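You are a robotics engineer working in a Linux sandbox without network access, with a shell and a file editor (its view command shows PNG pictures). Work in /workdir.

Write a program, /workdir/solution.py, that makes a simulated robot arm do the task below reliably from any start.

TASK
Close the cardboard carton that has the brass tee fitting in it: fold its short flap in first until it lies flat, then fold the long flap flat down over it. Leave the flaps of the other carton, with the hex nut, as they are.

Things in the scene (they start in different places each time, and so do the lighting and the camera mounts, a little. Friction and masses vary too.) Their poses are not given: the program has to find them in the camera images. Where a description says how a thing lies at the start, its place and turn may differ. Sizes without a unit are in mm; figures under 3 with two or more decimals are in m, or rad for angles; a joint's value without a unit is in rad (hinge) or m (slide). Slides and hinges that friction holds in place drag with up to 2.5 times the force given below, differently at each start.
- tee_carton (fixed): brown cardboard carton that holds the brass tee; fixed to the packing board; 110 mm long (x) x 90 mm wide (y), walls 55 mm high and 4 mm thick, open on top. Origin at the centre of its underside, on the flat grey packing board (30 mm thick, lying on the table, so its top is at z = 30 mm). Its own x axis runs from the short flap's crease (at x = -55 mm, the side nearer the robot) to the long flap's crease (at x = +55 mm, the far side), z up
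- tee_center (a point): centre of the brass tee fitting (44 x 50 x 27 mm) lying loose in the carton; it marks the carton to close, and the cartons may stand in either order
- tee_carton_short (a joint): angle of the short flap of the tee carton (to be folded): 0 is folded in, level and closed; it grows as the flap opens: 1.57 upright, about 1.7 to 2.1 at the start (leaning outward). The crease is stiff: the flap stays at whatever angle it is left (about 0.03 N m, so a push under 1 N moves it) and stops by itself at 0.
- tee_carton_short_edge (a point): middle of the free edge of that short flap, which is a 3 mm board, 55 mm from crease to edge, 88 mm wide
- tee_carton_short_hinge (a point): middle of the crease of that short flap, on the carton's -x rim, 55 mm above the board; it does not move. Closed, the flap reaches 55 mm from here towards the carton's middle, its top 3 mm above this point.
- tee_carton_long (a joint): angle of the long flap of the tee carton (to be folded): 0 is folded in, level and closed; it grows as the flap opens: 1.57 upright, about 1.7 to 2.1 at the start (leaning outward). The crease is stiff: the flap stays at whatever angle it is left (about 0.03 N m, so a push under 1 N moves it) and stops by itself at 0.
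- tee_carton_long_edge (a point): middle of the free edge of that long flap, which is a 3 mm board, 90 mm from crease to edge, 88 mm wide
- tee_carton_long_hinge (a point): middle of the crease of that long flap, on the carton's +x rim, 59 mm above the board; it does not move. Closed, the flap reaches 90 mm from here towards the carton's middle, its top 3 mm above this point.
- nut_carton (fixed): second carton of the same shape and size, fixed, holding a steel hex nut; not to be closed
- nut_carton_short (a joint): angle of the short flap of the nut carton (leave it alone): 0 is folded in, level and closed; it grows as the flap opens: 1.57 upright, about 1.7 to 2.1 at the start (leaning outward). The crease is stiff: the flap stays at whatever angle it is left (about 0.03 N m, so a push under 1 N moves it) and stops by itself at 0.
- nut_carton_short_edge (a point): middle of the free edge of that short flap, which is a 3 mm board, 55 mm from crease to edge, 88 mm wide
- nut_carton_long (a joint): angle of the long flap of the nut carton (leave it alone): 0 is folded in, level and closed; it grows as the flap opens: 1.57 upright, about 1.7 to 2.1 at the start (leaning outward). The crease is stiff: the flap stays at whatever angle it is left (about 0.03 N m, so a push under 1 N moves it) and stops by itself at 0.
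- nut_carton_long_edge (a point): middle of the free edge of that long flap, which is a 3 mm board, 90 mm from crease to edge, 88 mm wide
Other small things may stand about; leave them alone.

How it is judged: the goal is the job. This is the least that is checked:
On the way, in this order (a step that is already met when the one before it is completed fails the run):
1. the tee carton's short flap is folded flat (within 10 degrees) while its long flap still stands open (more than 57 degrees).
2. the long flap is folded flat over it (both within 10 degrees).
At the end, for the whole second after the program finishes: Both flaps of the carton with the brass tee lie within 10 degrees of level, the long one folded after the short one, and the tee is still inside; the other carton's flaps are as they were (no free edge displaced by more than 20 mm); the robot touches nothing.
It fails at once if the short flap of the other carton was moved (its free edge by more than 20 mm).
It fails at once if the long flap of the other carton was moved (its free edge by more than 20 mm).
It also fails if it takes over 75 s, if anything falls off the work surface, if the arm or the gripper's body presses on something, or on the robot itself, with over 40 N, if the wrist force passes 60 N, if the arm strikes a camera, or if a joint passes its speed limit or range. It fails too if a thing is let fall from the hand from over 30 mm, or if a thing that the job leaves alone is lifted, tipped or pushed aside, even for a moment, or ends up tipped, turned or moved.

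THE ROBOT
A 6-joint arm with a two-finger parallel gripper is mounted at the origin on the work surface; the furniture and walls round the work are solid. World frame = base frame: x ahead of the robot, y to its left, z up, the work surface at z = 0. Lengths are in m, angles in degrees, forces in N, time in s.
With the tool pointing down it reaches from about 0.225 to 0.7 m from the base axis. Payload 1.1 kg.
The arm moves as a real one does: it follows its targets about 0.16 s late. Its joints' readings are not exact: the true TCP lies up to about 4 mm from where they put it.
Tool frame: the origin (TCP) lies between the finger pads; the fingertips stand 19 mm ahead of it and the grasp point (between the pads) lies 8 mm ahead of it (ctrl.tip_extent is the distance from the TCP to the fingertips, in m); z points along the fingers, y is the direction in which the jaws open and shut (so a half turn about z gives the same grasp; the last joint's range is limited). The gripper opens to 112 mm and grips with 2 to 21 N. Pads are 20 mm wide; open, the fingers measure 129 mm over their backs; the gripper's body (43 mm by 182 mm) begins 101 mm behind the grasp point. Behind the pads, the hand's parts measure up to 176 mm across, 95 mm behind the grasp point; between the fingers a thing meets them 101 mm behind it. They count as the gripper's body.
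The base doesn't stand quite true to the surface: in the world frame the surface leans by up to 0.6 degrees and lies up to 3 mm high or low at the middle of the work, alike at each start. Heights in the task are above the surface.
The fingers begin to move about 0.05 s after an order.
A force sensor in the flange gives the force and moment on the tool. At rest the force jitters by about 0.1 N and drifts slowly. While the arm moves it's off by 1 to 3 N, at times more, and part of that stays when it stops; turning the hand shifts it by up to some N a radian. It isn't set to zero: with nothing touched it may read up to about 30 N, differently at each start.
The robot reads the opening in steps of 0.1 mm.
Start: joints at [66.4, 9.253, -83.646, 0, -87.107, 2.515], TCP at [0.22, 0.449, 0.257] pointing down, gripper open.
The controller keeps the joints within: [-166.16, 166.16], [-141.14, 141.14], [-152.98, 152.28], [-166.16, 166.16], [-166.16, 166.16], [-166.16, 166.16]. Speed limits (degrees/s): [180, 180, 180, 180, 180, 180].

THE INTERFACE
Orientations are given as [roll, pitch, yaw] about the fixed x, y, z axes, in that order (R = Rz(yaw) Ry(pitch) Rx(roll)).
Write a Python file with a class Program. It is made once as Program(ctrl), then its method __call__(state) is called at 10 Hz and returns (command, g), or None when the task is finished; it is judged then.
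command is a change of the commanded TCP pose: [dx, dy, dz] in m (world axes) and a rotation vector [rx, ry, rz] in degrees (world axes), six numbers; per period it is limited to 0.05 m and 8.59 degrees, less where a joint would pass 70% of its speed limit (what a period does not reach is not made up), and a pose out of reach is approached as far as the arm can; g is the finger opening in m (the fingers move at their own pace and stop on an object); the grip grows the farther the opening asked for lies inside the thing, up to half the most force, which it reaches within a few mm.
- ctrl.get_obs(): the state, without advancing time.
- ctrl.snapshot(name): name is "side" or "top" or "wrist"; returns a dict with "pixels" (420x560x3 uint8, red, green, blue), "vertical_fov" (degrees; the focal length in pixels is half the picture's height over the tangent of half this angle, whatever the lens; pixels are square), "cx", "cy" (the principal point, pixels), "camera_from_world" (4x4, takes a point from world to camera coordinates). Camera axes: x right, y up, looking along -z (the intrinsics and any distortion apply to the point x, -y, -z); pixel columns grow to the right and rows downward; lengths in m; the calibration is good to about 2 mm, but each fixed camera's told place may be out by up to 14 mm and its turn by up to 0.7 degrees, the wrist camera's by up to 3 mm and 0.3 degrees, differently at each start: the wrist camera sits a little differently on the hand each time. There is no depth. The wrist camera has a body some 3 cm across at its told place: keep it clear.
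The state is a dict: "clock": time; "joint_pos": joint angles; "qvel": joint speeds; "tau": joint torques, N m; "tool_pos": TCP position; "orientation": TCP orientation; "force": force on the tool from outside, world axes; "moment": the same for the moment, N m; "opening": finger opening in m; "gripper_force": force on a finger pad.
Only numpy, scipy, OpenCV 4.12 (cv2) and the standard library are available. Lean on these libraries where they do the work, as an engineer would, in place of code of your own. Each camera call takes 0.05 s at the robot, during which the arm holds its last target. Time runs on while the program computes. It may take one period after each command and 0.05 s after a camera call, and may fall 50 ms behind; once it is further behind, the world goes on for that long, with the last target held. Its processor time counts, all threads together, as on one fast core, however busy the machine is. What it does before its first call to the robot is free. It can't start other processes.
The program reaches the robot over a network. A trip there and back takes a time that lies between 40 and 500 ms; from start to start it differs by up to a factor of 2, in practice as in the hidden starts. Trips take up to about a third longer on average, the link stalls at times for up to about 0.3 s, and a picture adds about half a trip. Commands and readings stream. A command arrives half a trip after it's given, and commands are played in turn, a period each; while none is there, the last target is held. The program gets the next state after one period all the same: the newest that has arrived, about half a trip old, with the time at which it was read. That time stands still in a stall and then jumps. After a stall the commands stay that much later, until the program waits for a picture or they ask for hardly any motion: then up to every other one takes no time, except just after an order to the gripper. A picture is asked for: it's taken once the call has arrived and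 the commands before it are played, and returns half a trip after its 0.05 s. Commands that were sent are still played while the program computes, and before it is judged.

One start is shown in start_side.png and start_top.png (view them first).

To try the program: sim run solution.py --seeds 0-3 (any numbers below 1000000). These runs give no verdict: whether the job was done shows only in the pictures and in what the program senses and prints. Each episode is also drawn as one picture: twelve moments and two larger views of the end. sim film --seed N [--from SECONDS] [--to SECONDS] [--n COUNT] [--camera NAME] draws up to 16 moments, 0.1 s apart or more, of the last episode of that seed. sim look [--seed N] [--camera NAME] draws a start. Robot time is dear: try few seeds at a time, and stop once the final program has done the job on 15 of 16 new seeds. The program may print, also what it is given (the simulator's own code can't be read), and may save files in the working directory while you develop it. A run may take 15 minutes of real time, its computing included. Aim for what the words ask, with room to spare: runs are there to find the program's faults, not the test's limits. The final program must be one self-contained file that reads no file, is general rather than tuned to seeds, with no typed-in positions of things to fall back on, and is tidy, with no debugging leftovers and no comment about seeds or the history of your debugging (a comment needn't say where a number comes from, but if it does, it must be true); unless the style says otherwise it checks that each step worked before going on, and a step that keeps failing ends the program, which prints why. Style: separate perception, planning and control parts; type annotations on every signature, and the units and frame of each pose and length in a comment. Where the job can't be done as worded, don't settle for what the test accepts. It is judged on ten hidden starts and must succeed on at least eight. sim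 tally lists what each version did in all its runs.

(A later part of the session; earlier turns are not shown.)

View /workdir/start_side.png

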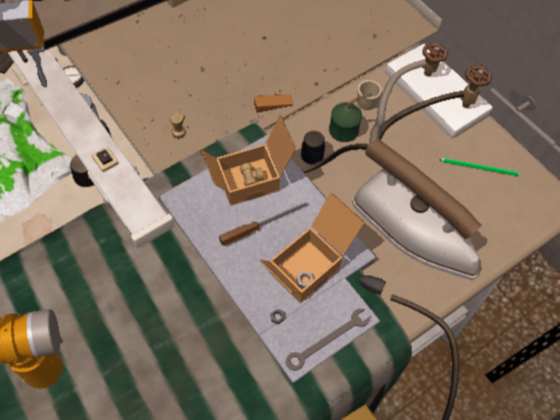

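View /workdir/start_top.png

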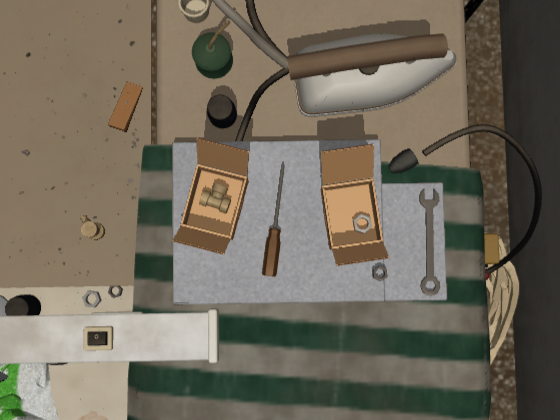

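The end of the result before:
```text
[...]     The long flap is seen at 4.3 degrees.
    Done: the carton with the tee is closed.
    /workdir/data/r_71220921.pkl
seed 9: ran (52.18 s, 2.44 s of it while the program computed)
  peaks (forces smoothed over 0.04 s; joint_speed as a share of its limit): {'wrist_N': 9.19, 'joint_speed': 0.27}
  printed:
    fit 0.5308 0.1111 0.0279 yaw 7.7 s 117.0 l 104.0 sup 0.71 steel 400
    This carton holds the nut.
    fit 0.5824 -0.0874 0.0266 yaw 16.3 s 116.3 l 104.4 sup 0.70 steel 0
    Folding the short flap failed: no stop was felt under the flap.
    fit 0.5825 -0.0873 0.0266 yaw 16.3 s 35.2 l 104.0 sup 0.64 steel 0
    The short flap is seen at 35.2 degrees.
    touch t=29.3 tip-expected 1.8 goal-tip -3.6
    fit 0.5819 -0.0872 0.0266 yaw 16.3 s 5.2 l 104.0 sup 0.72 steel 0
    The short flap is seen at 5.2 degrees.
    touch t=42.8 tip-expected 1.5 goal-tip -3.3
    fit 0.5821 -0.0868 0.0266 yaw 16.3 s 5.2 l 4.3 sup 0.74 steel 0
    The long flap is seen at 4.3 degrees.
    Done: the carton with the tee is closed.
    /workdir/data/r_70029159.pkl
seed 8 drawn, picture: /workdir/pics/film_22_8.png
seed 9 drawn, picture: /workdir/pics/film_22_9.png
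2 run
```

```bash
cd /workdir; python3 - <<'E'
import pickle,cv2,numpy as np
r=[]
for f in('71220921','70029159'):
    S=pickle.load(open(f'data/r_{f}.pkl','rb'))['shots'];a,b=S[0][1]['pixels'],S[-1][1]['pixels']
    r.append(np.hstack([a,b,np.clip(cv2.absdiff(a,b).astype(int)*3,0,255).astype(np.uint8)])[:340,:,::-1])
cv2.imwrite('m.png',np.vstack(r))
E
cat solution.py
```

View /workdir/m.png

```text
"""Close the carton that holds the brass tee: short flap first, then the long flap.

The top camera finds both cartons and tells which holds the steel nut. The wrist camera
then measures the other one. The nearly shut fingers, pointing down, sweep each flap
round its crease and press it until the force sensor feels the stop. A fresh wrist
picture checks each fold.

Units are m, rad, N and s unless a comment says otherwise. Frames:
  world   the robot's base frame, z up.
  carton  origin at the centre of the carton's underside, x from the short flap's
          crease to the long flap's crease, z up.
"""
from __future__ import annotations

from dataclasses import dataclass, replace
from typing import Any, Generator, Optional

import cv2
import numpy as np
from scipy import ndimage, optimize
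from scipy.spatial.transform import Rotation

Array = np.ndarray
Command = tuple[Array, float]  # TCP pose change (world; m, degrees), finger opening (m)
Motion = Generator[Command, None, Any]


class StepFailed(Exception):
    """A step could not be done; the message says why."""


# ------------------------------------------------------------------ carton model

BOARD_TOP = 0.030  # m, world z of the packing board's top
HALF_LENGTH, HALF_WIDTH = 0.055, 0.045  # m, carton x and y
WALL_HEIGHT, WALL_THICKNESS = 0.055, 0.004  # m
FLAP_HALF_WIDTH, FLAP_THICKNESS = 0.044, 0.003  # m


@dataclass(frozen=True)
class Flap:
    """Fixed geometry of a flap."""

    name: str  # also the Carton field that holds its angle
    hinge_x: float  # m, carton frame
    hinge_z: float  # m, carton frame
    length: float  # m, crease to free edge

    @property
    def inward(self) -> float:
        """Sign of the carton x direction in which the closed flap points."""
        return -float(np.sign(self.hinge_x))

    def frame(self, angle: float) -> tuple[Array, Array]:
        """Hinge point (m) and axes (columns: to the free edge, along the crease,
        out of the outer face) at `angle` (rad), in the carton frame."""
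        c, s = np.cos(angle), np.sin(angle)
        axes = np.array([[self.inward * c, 0, -self.inward * s], [0, 1, 0], [s, 0, c]])
        return np.array([self.hinge_x, 0, self.hinge_z]), axes


SHORT = Flap("short", -HALF_LENGTH, 0.055, 0.055)
LONG = Flap("long", HALF_LENGTH, 0.059, 0.090)


@dataclass(frozen=True)
class Carton:
    """Estimated state of a carton."""

    x: float  # m, world, carton origin
    y: float
    z: float
    yaw: float  # rad, about world z
    short: float = 1.9  # rad, 0 is closed
    long: float = 1.9  # rad, 0 is closed

    def angle(self, flap: Flap) -> float:
        """The flap's angle, rad."""
        return getattr(self, flap.name)

    def rotation(self) -> Array:
        """Matrix that turns carton axes into world axes."""
        c, s = np.cos(self.yaw), np.sin(self.yaw)
        return np.array([[c, -s, 0], [s, c, 0], [0, 0, 1]])

    def to_world(self, points: Array) -> Array:
        """Points (m) from the carton frame to the world frame."""
        return np.asarray(points) @ self.rotation().T + [self.x, self.y, self.z]

    def to_carton(self, points: Array) -> Array:
        """Points (m) from the world frame to the carton frame."""
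        return (np.asarray(points) - [self.x, self.y, self.z]) @ self.rotation()


# -------------------------------------------------------------------- perception

MAP_CELL = 0.002  # m per cell of a rectified picture
WIDEST = 2.3  # rad, the search for a flap ends here
MIN_SUPPORT = 0.5  # mean edge strength below which a fit is not trusted
WORK_CENTRE, WORK_HALF_SIZE = (0.45, 0.0), 0.40  # m, world xy: the square in front of the robot


class View:
    """A camera picture with its calibration and the features drawn from it."""

    def __init__(self, shot: dict[str, Any]) -> None:
        rgb = shot["pixels"].astype(np.float32)
        focal = rgb.shape[0] / 2 / np.tan(np.radians(shot["vertical_fov"]) / 2)  # pixels
        lens = np.array([[focal, 0, shot["cx"]], [0, focal, shot["cy"]], [0, 0, 1]])
        camera_from_world = np.asarray(shot["camera_from_world"])
        self.projection = lens @ np.diag([1, -1, -1]) @ camera_from_world[:3]
        self.position = np.linalg.inv(camera_from_world)[:3, 3]  # m, world
        red, blue = rgb[..., 0], rgb[..., 2]
        # Warmth is high on cardboard and brass and low on steel and the board, lit or not.
        self.warmth = (red - blue) / (red + blue + 10)
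        self.brightness = np.log(red + 20)

    def project(self, points: Array) -> Array:
        """Pixel (column, row) of world points (m)."""
        image = points @ self.projection[:, :3].T + self.projection[:, 3]
        return image[..., :2] / image[..., 2:]

    def sample(self, feature: Array, points: Array) -> Array:
        """A feature picture read at a 2-D grid of world points (m)."""
        pixels = self.project(points).astype(np.float32)
        return cv2.remap(feature, pixels, None, cv2.INTER_LINEAR, borderMode=cv2.BORDER_REPLICATE)


def level_grid(half_x: float, half_y: float, z: float) -> Array:
    """Level grid of points (m) at height z round the origin; rows run along x."""
    nx, ny = round(half_x / MAP_CELL), round(half_y / MAP_CELL)
    x, y = np.mgrid[-nx:nx + 1, -ny:ny + 1] * MAP_CELL
    return np.dstack([x, y, np.full_like(x, z)])


def rim_template(yaw: float) -> Array:
    """Two-channel matched filter for a rim turned by `yaw` (rad): a bright line all
    round, and more warmth inside the side walls than outside."""
    local = np.abs(Carton(0, 0, 0, yaw).to_carton(level_grid(0.084, 0.084, 0)))
    outside = np.maximum(local[..., 0] - HALF_LENGTH, local[..., 1] - HALF_WIDTH)  # m
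    line = np.exp(-0.5 * ((outside + WALL_THICKNESS / 2) / MAP_CELL) ** 2)
    beside = (local[..., 0] < HALF_LENGTH) & (outside > 0.004) & (outside < 0.014)
    inside = outside < 0
    step = inside / inside.sum() - beside / beside.sum()
    return np.dstack([line / line.sum(), step]).astype(np.float32)


def find_rims(view: View, centre: tuple[float, float], half_size: float, yaws: Array,
              count: int) -> list[tuple[float, Carton]]:
    """The `count` best separate rims, with their scores, in a square (m, world xy)
    and among `yaws` (rad)."""
    grid = level_grid(half_size, half_size, BOARD_TOP + WALL_HEIGHT) + [*centre, 0]
    warmth = view.sample(view.warmth, grid)
    ridge = cv2.morphologyEx(view.sample(view.brightness, grid), cv2.MORPH_TOPHAT, np.ones((5, 5)))
    features = np.dstack([np.minimum(ridge, 0.4) * np.clip(warmth / 0.2, 0, 1), warmth])
    scores = np.array([cv2.matchTemplate(features, rim_template(yaw), cv2.TM_CCORR) for yaw in yaws])
    margin = (grid.shape[0] - scores.shape[1]) // 2
    centres = grid[margin:-margin, margin:-margin, :2]
    found = []
    for _ in range(count):
        k, i, j = np.unravel_index(scores.argmax(), scores.shape)
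        found.append((float(scores[k, i, j]), Carton(*centres[i, j], BOARD_TOP, yaws[k])))
        scores[:, np.linalg.norm(centres - centres[i, j], axis=2) < 2 * HALF_WIDTH] = -np.inf
    return found


def steel_area(view: View, carton: Carton) -> float:
    """Area (m^2) of grey steel seen through the carton's opening."""
    opening = level_grid(HALF_LENGTH - 0.008, HALF_WIDTH - 0.008, WALL_HEIGHT)
    warmth = view.sample(view.warmth, carton.to_world(opening))
    return float(np.sum(warmth < 0.5 * np.median(warmth))) * MAP_CELL ** 2


def outline(low: tuple[float, float], high: tuple[float, float], z: float) -> Array:
    """The four edges (4 x 2 x 3, m) of a level rectangle."""
    corners = np.array([[*low, z], [high[0], low[1], z], [*high, z], [low[0], high[1], z]])
    return np.stack([corners, np.roll(corners, -1, axis=0)], axis=1)


def hidden_by_flap(flap: Flap, angle: float, eye: Array, points: Array) -> Array:
    """Which points the flap, at `angle` (rad), hides from the eye; m, carton frame."""
    low = np.array([0, -FLAP_HALF_WIDTH, 0])
    high = np.array([flap.length, FLAP_HALF_WIDTH, FLAP_THICKNESS])
    hinge, axes = flap.frame(angle)
    origin, rays = (eye - hinge) @ axes, (points - eye) @ axes + 1e-12
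    a, b = (low - origin) / rays, (high - origin) / rays
    enter, leave = np.minimum(a, b).max(axis=1), np.maximum(a, b).min(axis=1)
    return (enter < leave) & (enter < 1)


def edges_on_top(pixels: Array, own_edge: Array, start: Array, end: Array, seen: Array) -> Array:
    """How many visible edges (start to end, pixels) run through each sample pixel in the
    direction of its own edge. `seen` tells the visible stretches: samples x edges."""
    blur = 3.0  # pixels; closer edges merge in the picture
    lengths = np.linalg.norm(end - start, axis=1) + 1e-9
    directions = (end - start) / lengths[:, None]
    offsets = pixels[:, None] - start
    across = offsets[..., 0] * directions[:, 1] - offsets[..., 1] * directions[:, 0]
    share = np.sum(offsets * directions, axis=2) / lengths
    stretch = np.clip(share * len(seen), 0, len(seen) - 1).astype(int)
    visible = np.take_along_axis(seen, stretch, axis=0) & (share > 0) & (share < 1)
    parallel = (directions[own_edge] @ directions.T) ** 2
    return np.maximum(1, np.sum(visible * parallel * np.exp(-(across / blur) ** 2), axis=1))


class EdgeFit:
    """Fits the carton model to the edges in a wrist picture."""

    SAMPLES = (np.arange(20)[:, None, None] + 0.5) / 20  # fractions along each edge
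    BODY_EDGES = np.concatenate([
        outline((-HALF_LENGTH, -HALF_WIDTH), (HALF_LENGTH, HALF_WIDTH), WALL_HEIGHT),
        outline((WALL_THICKNESS - HALF_LENGTH, WALL_THICKNESS - HALF_WIDTH),
                (HALF_LENGTH - WALL_THICKNESS, HALF_WIDTH - WALL_THICKNESS), WALL_HEIGHT),
    ])  # m, carton frame
    STEPS = {"x": 0.002, "y": 0.002, "z": 0.005, "yaw": 0.03, "short": 0.04, "long": 0.03}  # m, rad
    CLUTTER = 0.45  # edge strength (0 to 1) that counts neither for nor against a model edge

    def __init__(self, view: View) -> None:
        self.view = view
        self.gradients = []
        for feature in (view.brightness / 0.08, view.warmth / 0.025):  # a clear edge: 1 per pixel
            smooth = cv2.GaussianBlur(feature, (0, 0), 0.8)
            self.gradients.append([cv2.Sobel(smooth, cv2.CV_32F, *d, scale=1 / 8) for d in ((1, 0), (0, 1))])

    def visible_edges(self, carton: Carton) -> tuple[Array, Array]:
        """Pixels of the visible edge samples, and the piece of edge (pixels) each stands for.
        Model edges that fall on one another share their piece, so no picture edge counts twice."""
        eye = carton.to_carton(self.view.position)
        edges = [self.BODY_EDGES]
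        for flap in (SHORT, LONG):
            hinge, axes = flap.frame(carton.angle(flap))
            near = FLAP_THICKNESS if (eye - hinge) @ axes[:, 2] > 0 else 0.0
            face = outline((0, -FLAP_HALF_WIDTH), (flap.length, FLAP_HALF_WIDTH), near)
            far_free_edge = face[1:2] + [0, 0, FLAP_THICKNESS - 2 * near]
            edges.append(np.concatenate([face, far_free_edge]) @ axes.T + hinge)
        start, end = np.concatenate(edges).transpose(1, 0, 2)
        points = (start + self.SAMPLES * (end - start)).reshape(-1, 3)
        owner = np.tile(np.repeat(np.arange(len(edges)), [len(e) for e in edges]), len(self.SAMPLES))
        seen = np.ones(len(points), bool)
        for index, flap in enumerate((SHORT, LONG), 1):
            seen &= (owner == index) | ~hidden_by_flap(flap, carton.angle(flap), eye, points)
        pixels, start, end = (self.view.project(carton.to_world(p)) for p in (points[seen], start, end))
        seen = seen.reshape(len(self.SAMPLES), -1)
        edge = np.nonzero(seen)[1]
        crowd = edges_on_top(pixels, edge, start, end, seen)
        return pixels, (end - start)[edge] / (len(self.SAMPLES) * crowd[:, None])

    def strengths(self, carton: Carton) -> tuple[Array, Array]:
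        """Picture edge strength (0 to 1) across each visible sample, and its length (pixels)."""
        pixels, pieces = self.visible_edges(carton)
        lengths = np.linalg.norm(pieces, axis=1) + 1e-9
        power = 0.0
        for pair in self.gradients:
            gx, gy = (ndimage.map_coordinates(g, pixels.T[::-1], order=1) for g in pair)
            power = power + ((gx * pieces[:, 1] - gy * pieces[:, 0]) / lengths) ** 2
        return power / (1 + power), lengths

    def score(self, carton: Carton) -> float:
        """How well the picture bears out this state of the carton."""
        strength, lengths = self.strengths(carton)
        return float((strength - self.CLUTTER) @ lengths)

    def support(self, carton: Carton) -> float:
        """Mean edge strength (0 to 1) along the visible model edges."""
        strength, lengths = self.strengths(carton)
        return float(np.average(strength, weights=lengths))

    def scan(self, carton: Carton, flap: Flap, lowest: float) -> Carton:
        """Try the flap at every angle from `lowest` (rad) up and keep the best."""
        angles = np.arange(lowest, WIDEST, 0.015)
        return max((replace(carton, **{flap.name: angle}) for angle in angles), key=self.score)

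    def refine(self, carton: Carton, free: tuple[str, ...]) -> Carton:
        """Local search over the Carton fields named in `free`."""
        def varied(values: Array) -> Carton:
            return replace(carton, **dict(zip(free, values)))

        start = np.array([getattr(carton, name) for name in free])
        simplex = np.vstack([start, start + np.diag([self.STEPS[name] for name in free])])
        best = optimize.minimize(lambda values: -self.score(varied(values)), start, method="Nelder-Mead",
                                 options={"initial_simplex": simplex, "maxfev": 40 * len(free)})
        return varied(best.x)

    def checked(self, carton: Carton) -> Carton:
        """The carton, provided the picture bears it out."""
        if self.support(carton) < MIN_SUPPORT:
            raise StepFailed("the wrist picture does not match the carton model")
        return carton


def find_cartons(top: View) -> list[Carton]:
    """Rough poses of the two cartons, the one showing less steel first."""
    rims = find_rims(top, WORK_CENTRE, WORK_HALF_SIZE, np.radians(np.arange(-60, 61, 5)), 2)
    return sorted((carton for _, carton in rims), key=lambda carton: steel_area(top, carton))


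def measure_carton(wrist: View, rough: Carton) -> Carton:
    """Pose and flap angles of an open carton whose pose is known to a few cm."""
    yaws = rough.yaw + np.radians(np.arange(-8, 9, 2))
    (_, carton), = find_rims(wrist, (rough.x, rough.y), 0.13, yaws, 1)
    fit = EdgeFit(wrist)
    for _ in range(2):
        for flap in (SHORT, LONG):
            carton = fit.scan(carton, flap, np.pi / 2)
        carton = fit.refine(carton, tuple(fit.STEPS))
    return fit.checked(carton)


def remeasure_carton(wrist: View, known: Carton, moved: Flap) -> Carton:
    """A measured carton after one flap has been pushed. The carton is fixed; x and y are
    left free only to take up the error of the arm's readings."""
    fit = EdgeFit(wrist)
    carton = fit.refine(fit.scan(known, moved, 0.0), ("x", "y"))
    carton = fit.scan(carton, moved, 0.0)
    if moved is SHORT:
        carton = fit.scan(carton, LONG, 0.0)
    return fit.checked(carton)


# ---------------------------------------------------------------------- planning

FINGER_HALF_WIDTH = 0.010  # m, along the carton's x while pushing
PUSH_RADIUS = 0.74  # where the fingertips bear on a flap, as a share of its length
STAND_OFF = 0.015  # m, gap to the free edge while the fingers come down behind it
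PRESS_FROM = 0.006  # m above the closed flap: the sweep ends and the press begins
TRAVEL_HEIGHT = LONG.hinge_z + LONG.length + 0.025  # m, carton z: fingertips clear every flap
LOOK_POINT = (0.0, 0.0, 0.215)  # m, carton frame: fingertip place for a wrist picture
# Turn of the hand against the carton, one per attempt, so that its shadow crosses the flaps' edges.
LOOK_TURNS = np.radians([20, -20, 10])


def pushing_point(flap: Flap, angle: float) -> Array:
    """Fingertip centre (m, carton frame) that holds the flap at `angle` (rad).

    Leaning outward, the flap rests its free edge on the side of the fingers. Past
    upright, the fingertips' leading corner lies on its outer face. Either way the
    contact moves with the flap and hardly slides.
    """
    hinge, axes = flap.frame(angle)
    radius = PUSH_RADIUS * flap.length
    if angle > np.pi / 2:
        corner = hinge + axes @ [flap.length, 0, FLAP_THICKNESS] - [0, 0, flap.length - radius]
    else:
        corner = hinge + axes @ [radius, 0, FLAP_THICKNESS]
    return corner - [flap.inward * FINGER_HALF_WIDTH, 0, 0]


@dataclass(frozen=True)
class FoldPlan:
    """Fingertip places for one fold; m, world frame."""

    above: Array  # over the start of the sweep, clear of all flaps
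    sweep: Array  # n x 3, from behind the flap to just over its closed position
    closed_z: float  # fingertip height on the closed flap


def plan_fold(carton: Carton, flap: Flap) -> FoldPlan:
    """Come down behind the flap and follow it round its crease."""
    last = np.arcsin(PRESS_FROM / (PUSH_RADIUS * flap.length))
    angles = np.linspace(max(carton.angle(flap), np.pi / 2), last, 40)
    arc = np.array([pushing_point(flap, angle) for angle in angles])
    behind = arc[0] - [flap.inward * STAND_OFF, 0, 0]
    return FoldPlan(above=carton.to_world([behind[0], 0, TRAVEL_HEIGHT]),
                    sweep=carton.to_world(np.vstack([behind, arc])),
                    closed_z=carton.z + flap.hinge_z + FLAP_THICKNESS)


# ----------------------------------------------------------------------- control

PERIOD = 0.1  # s
TRAVEL_SPEED, APPROACH_SPEED, SWEEP_SPEED, PRESS_SPEED = 0.16, 0.07, 0.04, 0.003  # m/s, mean
TURN_SPEED = 0.6  # rad/s, mean
JAWS_LOOK, JAWS_PUSH = 0.110, 0.008  # m; opened wide, the fingers hide nothing of the carton
STOP_FORCE = 4.0  # N, more than a crease resists: the flap is on its stop
BUMP_FORCE = 15.0  # N, more than a crease and the sensor's errors in motion together
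PRESS_BEYOND = 0.008  # m, how far below the expected stop a press may go


def pointing_down(yaw: float) -> Rotation:
    """Tool orientation (world) with the fingers down and the tool's x axis at `yaw` (rad)."""
    return Rotation.from_euler("xyz", [np.pi, 0, yaw])


class Arm:
    """Fingertip motions, as generators that yield one command per period."""

    def __init__(self, state: dict[str, Any], tip_extent: float) -> None:
        self.state = state
        self.tip_extent = tip_extent  # m, TCP to fingertips
        self.goal = self.tip()  # m, world: commanded fingertip place
        self.attitude = Rotation.from_euler("xyz", state["orientation"], degrees=True)  # commanded
        self.jaws = JAWS_LOOK  # m, commanded opening

    def tip(self) -> Array:
        """Measured fingertip place (m, world), the tool pointing down."""
        return np.asarray(self.state["tool_pos"]) - [0, 0, self.tip_extent]

    def force(self) -> Array:
        """Force reading (N, world), with the sensor's offset in it."""
        return np.asarray(self.state["force"])

    def step(self, point: Array, turn: Array = np.zeros(3)) -> Command:
        """Command that takes the goal to `point` (m, world) and turns it (rotation vector, rad, world)."""
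        shift, self.goal = point - self.goal, np.array(point)
        self.attitude = Rotation.from_rotvec(turn) * self.attitude
        return np.concatenate([shift, np.degrees(turn)]), self.jaws

    def follow(self, points: Array, speed: float, yaw: Optional[float] = None, guarded: bool = True) -> Motion:
        """Go through `points` (m, world), starting and ending softly, and turn to `yaw` (rad)."""
        path = np.vstack([self.goal, points])
        along = np.concatenate([[0], np.cumsum(np.linalg.norm(np.diff(path, axis=0), axis=1))])
        turn = np.zeros(3) if yaw is None else (pointing_down(yaw) * self.attitude.inv()).as_rotvec()
        periods = max(3, int(np.ceil(max(along[-1] / speed, np.linalg.norm(turn) / TURN_SPEED) / PERIOD)))
        shares = (1 - np.cos(np.linspace(0, np.pi, periods + 1))) / 2
        free = self.force()
        for before, share in zip(shares, shares[1:]):
            if guarded and np.linalg.norm(self.force() - free) > BUMP_FORCE:
                raise StepFailed("the hand bumped into something")
            point = np.array([np.interp(share * along[-1], along, axis) for axis in path.T])
            yield self.step(point, turn * (share - before))

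    def settle(self) -> Motion:
        """Wait until the readings show the arm at rest at its goal and the jaws set."""
        for _ in range(40):
            yield self.step(self.goal)
            if (np.linalg.norm(self.tip() - self.goal) < 0.008 and np.abs(self.state["qvel"]).max() < 1.0
                    and abs(self.state["opening"] - self.jaws) < 0.004):
                return
        self.goal = self.tip()
        raise StepFailed("the arm did not reach its goal")

    def rise(self, z: float) -> Motion:
        """Go straight up to height z (m, world), unless already higher."""
        if self.goal[2] < z - 0.005:
            yield from self.follow(np.array([*self.goal[:2], z]), TRAVEL_SPEED, guarded=False)
            yield from self.settle()

    def press(self, lowest: float) -> Motion:
        """Creep down until the force shows a stop, at most to height `lowest` (m, world)."""
        free = self.force()[2]
        clock, waited = self.state["clock"], 0
        while self.force()[2] - free < STOP_FORCE:
            fresh, clock = self.state["clock"] > clock, self.state["clock"]
            waited += self.goal[2] <= lowest
            if waited > 10:
                raise StepFailed("no stop was felt under the flap")
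            down = PRESS_SPEED * PERIOD if fresh and not waited else 0.0  # hold while the link stalls
            yield self.step(self.goal - [0, 0, down])


# -------------------------------------------------------------------------- task

FLAT = np.radians(10)  # a flap measured below this angle counts as flat
STANDING = np.radians(65)  # a flap measured above this angle counts as open
NUT_AREA = 100e-6  # m^2 of steel that mark a carton as the nut's
TIME_LIMIT = 75.0  # s
ATTEMPT_TIME = 18.0  # s, kept in hand for one more attempt


class Program:
    """Runs the task, one command per call."""

    def __init__(self, ctrl: Any) -> None:
        self.ctrl = ctrl
        self.arm: Optional[Arm] = None
        self.script = self.run()

    def __call__(self, state: dict[str, Any]) -> Optional[Command]:
        if self.arm is None:
            self.arm = Arm(state, self.ctrl.tip_extent)
        self.arm.state = state
        return next(self.script, None)

    def run(self) -> Motion:
        """The whole job. It ends with a look, so the hand is left well above the flaps."""
        try:
            carton = yield from self.find_tee_carton()
            carton = yield from self.close(carton, SHORT)
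            if carton.long < STANDING:
                raise StepFailed("the long flap moved before the short one was flat")
            yield from self.close(carton, LONG)
            print("Done: the carton with the tee is closed.")
        except StepFailed as reason:
            print(f"Stopped: {reason}.")

    def look(self, carton: Carton, turn: float) -> Motion:
        """Take the hand over the carton, turned against it by `turn` (rad); returns the wrist camera's View."""
        point = carton.to_world(LOOK_POINT)
        yield from self.arm.rise(carton.z + TRAVEL_HEIGHT)
        self.arm.jaws = JAWS_LOOK
        yield from self.arm.follow(point, TRAVEL_SPEED, carton.yaw + turn)
        yield from self.arm.settle()
        return View(self.ctrl.snapshot("wrist"))

    def find_tee_carton(self) -> Motion:
        """Returns the measured Carton that has no nut in it."""
        for turn in LOOK_TURNS:
            for rough in find_cartons(View(self.ctrl.snapshot("top"))):
                try:
                    view = yield from self.look(rough, turn)
                    carton = measure_carton(view, rough)
                    if steel_area(view, carton) < NUT_AREA:
                        return carton
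                    print("This carton holds the nut.")
                except StepFailed as reason:
                    print(f"Measuring a carton failed: {reason}.")
        raise StepFailed("the carton with the tee was not found")

    def fold(self, carton: Carton, flap: Flap) -> Motion:
        """Sweep one flap shut and press it onto its stop."""
        plan = plan_fold(carton, flap)
        yield from self.arm.rise(plan.above[2])
        self.arm.jaws = JAWS_PUSH
        yield from self.arm.follow(plan.above, TRAVEL_SPEED, carton.yaw)
        yield from self.arm.settle()
        yield from self.arm.follow(plan.sweep[0], APPROACH_SPEED)
        yield from self.arm.follow(plan.sweep[1:], SWEEP_SPEED)
        yield from self.arm.settle()
        yield from self.arm.press(plan.closed_z - PRESS_BEYOND)

    def close(self, carton: Carton, flap: Flap) -> Motion:
        """Fold a flap until touch and sight agree that it is flat; returns the Carton as last seen."""
        for turn in LOOK_TURNS:
            if self.arm.state["clock"] > TIME_LIMIT - ATTEMPT_TIME:
                raise StepFailed(f"no time is left to fold the {flap.name} flap")
            try:
                yield from self.fold(carton, flap)
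                felt = True
            except StepFailed as reason:
                print(f"Folding the {flap.name} flap failed: {reason}.")
                felt = False
            try:
                carton = remeasure_carton((yield from self.look(carton, turn)), carton, flap)
            except StepFailed as reason:
                print(f"Checking the {flap.name} flap failed: {reason}.")
                continue
            print(f"The {flap.name} flap is seen at {np.degrees(carton.angle(flap)):.1f} degrees.")
            if felt and carton.angle(flap) < FLAT:
                return carton
        raise StepFailed(f"the {flap.name} flap could not be folded flat")
```

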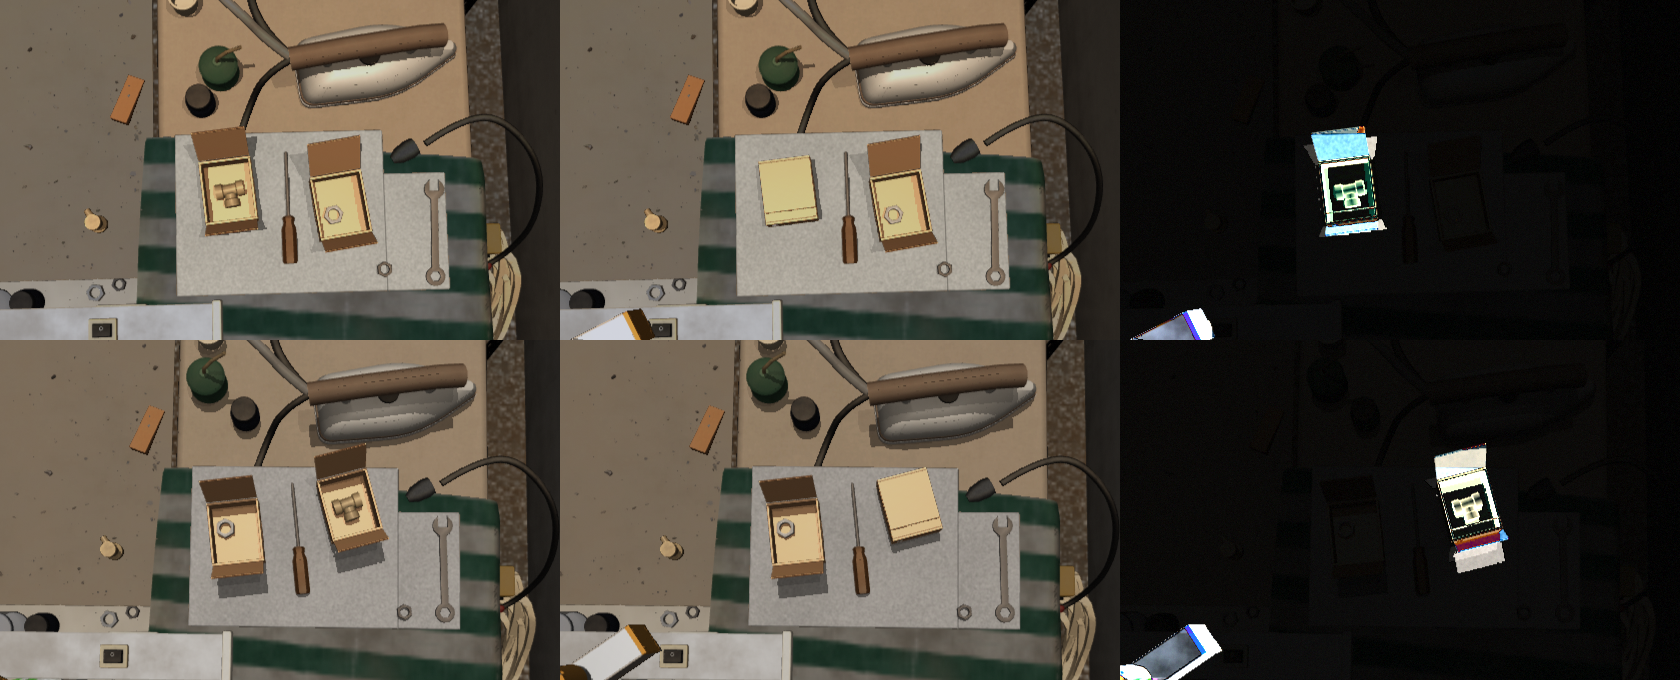

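```bash
cd /workdir; cat > t2.py <<'E'
import pickle,numpy as np,glob
from solution import *
def rat(v,c):
    w=v.sample(v.warmth,c.to_world(level_grid(HALF_LENGTH - 0.008, HALF_WIDTH - 0.008, WALL_HEIGHT)));return f'{np.sort(w.ravel())[25]/np.median(w):.2f}/{steel_area(v,c)*1e6:.0f}'
for f in sorted(glob.glob('data/r_*')):
    S=pickle.load(open(f,'rb'))['shots'];v=View(S[0][1]);C=find_cartons(v)
    sc=[round(s,2) for s,_ in find_rims(v,WORK_CENTRE,WORK_HALF_SIZE,np.radians(np.arange(-60,61,5)),3)]
    inj=f[-12:-4] in('71220921','70029159')
    o=[]
    for s,c in (zip(S[1:3],C[::-1]) if inj else [(S[1],C[0])]):
        w=View(s[1]);m=measure_carton(w,c);o.append(rat(w,m)+f' d={m.x-c.x:.3f},{m.y-c.y:.3f}')
    print(f[-12:-4],sc,'top',[rat(v,c) for c in C],'wrist',o)
E
python3 t2.py
```

```text
59133173 [0.41, 0.38, 0.21] top ['0.95/0', '0.27/368'] wrist ['0.76/0 d=-0.003,0.003']
60306274 [0.29, 0.29, 0.19] top ['0.95/0', '0.32/332'] wrist ['0.76/0 d=0.001,0.007']
67400337 [0.36, 0.31, 0.22] top ['0.88/0', '0.46/232'] wrist ['0.63/0 d=0.005,0.001']
67775722 [0.38, 0.37, 0.22] top ['0.95/0', '0.26/404'] wrist ['0.72/0 d=0.000,0.014']
69385526 [0.44, 0.42, 0.21] top ['0.85/0', '0.33/380'] wrist ['0.78/0 d=0.010,-0.015']
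70029159 [0.35, 0.32, 0.18] top ['0.82/0', '0.33/380'] wrist ['0.24/400 d=-0.015,-0.005', '0.79/0 d=-0.012,-0.003']
70806185 [0.36, 0.35, 0.22] top ['0.89/0', '0.33/340'] wrist ['0.80/0 d=0.011,0.000']
70843054 [0.49, 0.41, 0.16] top ['0.86/0', '0.24/412'] wrist ['0.67/0 d=-0.010,0.002']
71220921 [0.34, 0.34, 0.23] top ['0.87/0', '0.55/12'] wrist ['0.28/392 d=0.001,0.010', '0.73/0 d=-0.001,0.010']
73241802 [0.48, 0.46, 0.19] top ['0.79/0', '0.25/456'] wrist ['0.71/0 d=-0.013,-0.002']
```

```bash
cd /workdir; python3 - <<'E'
s=open('solution.py').read()
def rep(a,b,n=1):
    global s
    assert s.count(a)==n,a
    s=s.replace(a,b)
a=s.index('def steel_area');b=s.index('def outline')
s=s[:a]+'''def steeliness(view: View, carton: Carton) -> float:
    """How grey the greyest patch in the carton's opening is: near 0 for brass and
    cardboard, towards 1 with the steel nut in sight."""
    patch = 100e-6  # m^2, well under the nut's face
    opening = level_grid(HALF_LENGTH - 0.008, HALF_WIDTH - 0.008, WALL_HEIGHT)
    warmth = np.sort(view.sample(view.warmth, carton.to_world(opening)), axis=None)
    return float(1 - warmth[round(patch / MAP_CELL ** 2)] / np.median(warmth))


'''+s[b:]
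rep('''def find_rims(view: View, centre: tuple[float, float], half_size: float, yaws: Array,
              count: int) -> list[tuple[float, Carton]]:
    """The `count` best separate rims, with their scores, in a square (m, world xy)
    and among `yaws` (rad)."""''','''def find_rims(view: View, centre: tuple[float, float], half_size: float, yaws: Array, count: int) -> list[Carton]:
    """The `count` best separate rims in a square (m, world xy) and among `yaws` (rad)."""''')
rep('found.append((float(scores[k, i, j]), Carton(*centres[i, j], BOARD_TOP, yaws[k])))','found.append(Carton(*centres[i, j], BOARD_TOP, yaws[k]))')
rep('sorted((carton for _, carton in rims), key=lambda carton: steel_area(top, carton))','sorted(rims, key=lambda carton: steeliness(top, carton))')
rep('(_, carton), = find_rims(wrist, (rough.x, rough.y), 0.13, yaws, 1)','carton = find_rims(wrist, (rough.x, rough.y), 0.13, yaws, 1)[0]')
rep('NUT_AREA = 100e-6  # m^2 of steel that mark a carton as the nut\'s','NUT_STEELINESS = 0.42  # mean over the top and wrist pictures that marks a carton as the nut\'s')
rep('''        for turn in LOOK_TURNS:
            for rough in find_cartons(View(self.ctrl.snapshot("top"))):''','''        top = View(self.ctrl.snapshot("top"))
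        candidates = find_cartons(top)
        for turn in LOOK_TURNS:
            for rough in candidates:''')
rep('if steel_area(view, carton) < NUT_AREA:','if (steeliness(top, rough) + steeliness(view, carton)) / 2 < NUT_STEELINESS:')
rep('''    y: float
    z: float
''','''    y: float  # m, world
    z: float  # m, world
''')
rep('    """Rough poses of the two cartons, the one showing less steel first."""','    """Rough poses of the two cartons, the one less likely to hold the nut first."""')
rep('# m; opened wide, the fingers hide nothing of the carton','# m; opened wide, the fingers leave the carton in view')
open('solution.py','w').write(s)
E
sim run solution.py --seeds 100-107
```

```text
seed 100: ran (34.49 s, 1.43 s of it while the program computed)
  peaks (forces smoothed over 0.04 s; joint_speed as a share of its limit): {'wrist_N': 8.57, 'joint_speed': 0.28}
  printed:
    The short flap is seen at 2.6 degrees.
    The long flap is seen at 0.0 degrees.
    Done: the carton with the tee is closed.
seed 101: ran (35.38 s, 1.42 s of it while the program computed)
  peaks (forces smoothed over 0.04 s; joint_speed as a share of its limit): {'wrist_N': 9.16, 'joint_speed': 0.26}
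  printed:
    The short flap is seen at 5.2 degrees.
    The long flap is seen at 1.7 degrees.
    Done: the carton with the tee is closed.
seed 102: ran (33.82 s, 1.72 s of it while the program computed)
  peaks (forces smoothed over 0.04 s; joint_speed as a share of its limit): {'wrist_N': 8.84, 'joint_speed': 0.27}
  printed:
    The short flap is seen at 4.3 degrees.
    The long flap is seen at 0.9 degrees.
    Done: the carton with the tee is closed.
seed 103: ran (32.08 s, 1.53 s of it while the program computed)
  peaks (forces smoothed over 0.04 s; joint_speed as a share of its limit): {'wrist_N': 7.46, 'joint_speed': 0.27}
  printed:
    The short flap is seen at 0.9 degrees.
    The long flap is seen at 0.0 degrees.
    Done: the carton with the tee is closed.
seed 104: ran (30.9 s, 1.89 s of it while the program computed)
  peaks (forces smoothed over 0.04 s; joint_speed as a share of its limit): {'wrist_N': 7.66, 'joint_speed': 0.32}
  printed:
    The short flap is seen at 2.6 degrees.
    The long flap is seen at 0.9 degrees.
    Done: the carton with the tee is closed.
seed 105: ran (34.37 s, 1.64 s of it while the program computed)
  peaks (forces smoothed over 0.04 s; joint_speed as a share of its limit): {'wrist_N': 9.36, 'joint_speed': 0.26}
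  printed:
    The short flap is seen at 0.9 degrees.
    The long flap is seen at 0.0 degrees.
    Done: the carton with the tee is closed.
seed 106: ran (32.47 s, 1.46 s of it while the program computed)
  peaks (forces smoothed over 0.04 s; joint_speed as a share of its limit): {'wrist_N': 9.25, 'joint_speed': 0.26}
  printed:
    The short flap is seen at 2.6 degrees.
    The long flap is seen at 0.0 degrees.
    Done: the carton with the tee is closed.
seed 107: ran (29.97 s, 1.43 s of it while the program computed)
  peaks (forces smoothed over 0.04 s; joint_speed as a share of its limit): {'wrist_N': 7.92, 'joint_speed': 0.27}
  printed:
    The short flap is seen at 3.4 degrees.
    The long flap is seen at 0.0 degrees.
    Done: the carton with the tee is closed.
seed 100 drawn, picture: /workdir/pics/film_30_100.png
seed 101 drawn, picture: /workdir/pics/film_30_101.png
seed 102 drawn, picture: /workdir/pics/film_30_102.png
seed 103 drawn, picture: /workdir/pics/film_30_103.png
seed 104 drawn, picture: /workdir/pics/film_30_104.png
seed 105 drawn, picture: /workdir/pics/film_30_105.png
seed 106 drawn, picture: /workdir/pics/film_30_106.png
seed 107 drawn, picture: /workdir/pics/film_30_107.png
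8 run
```

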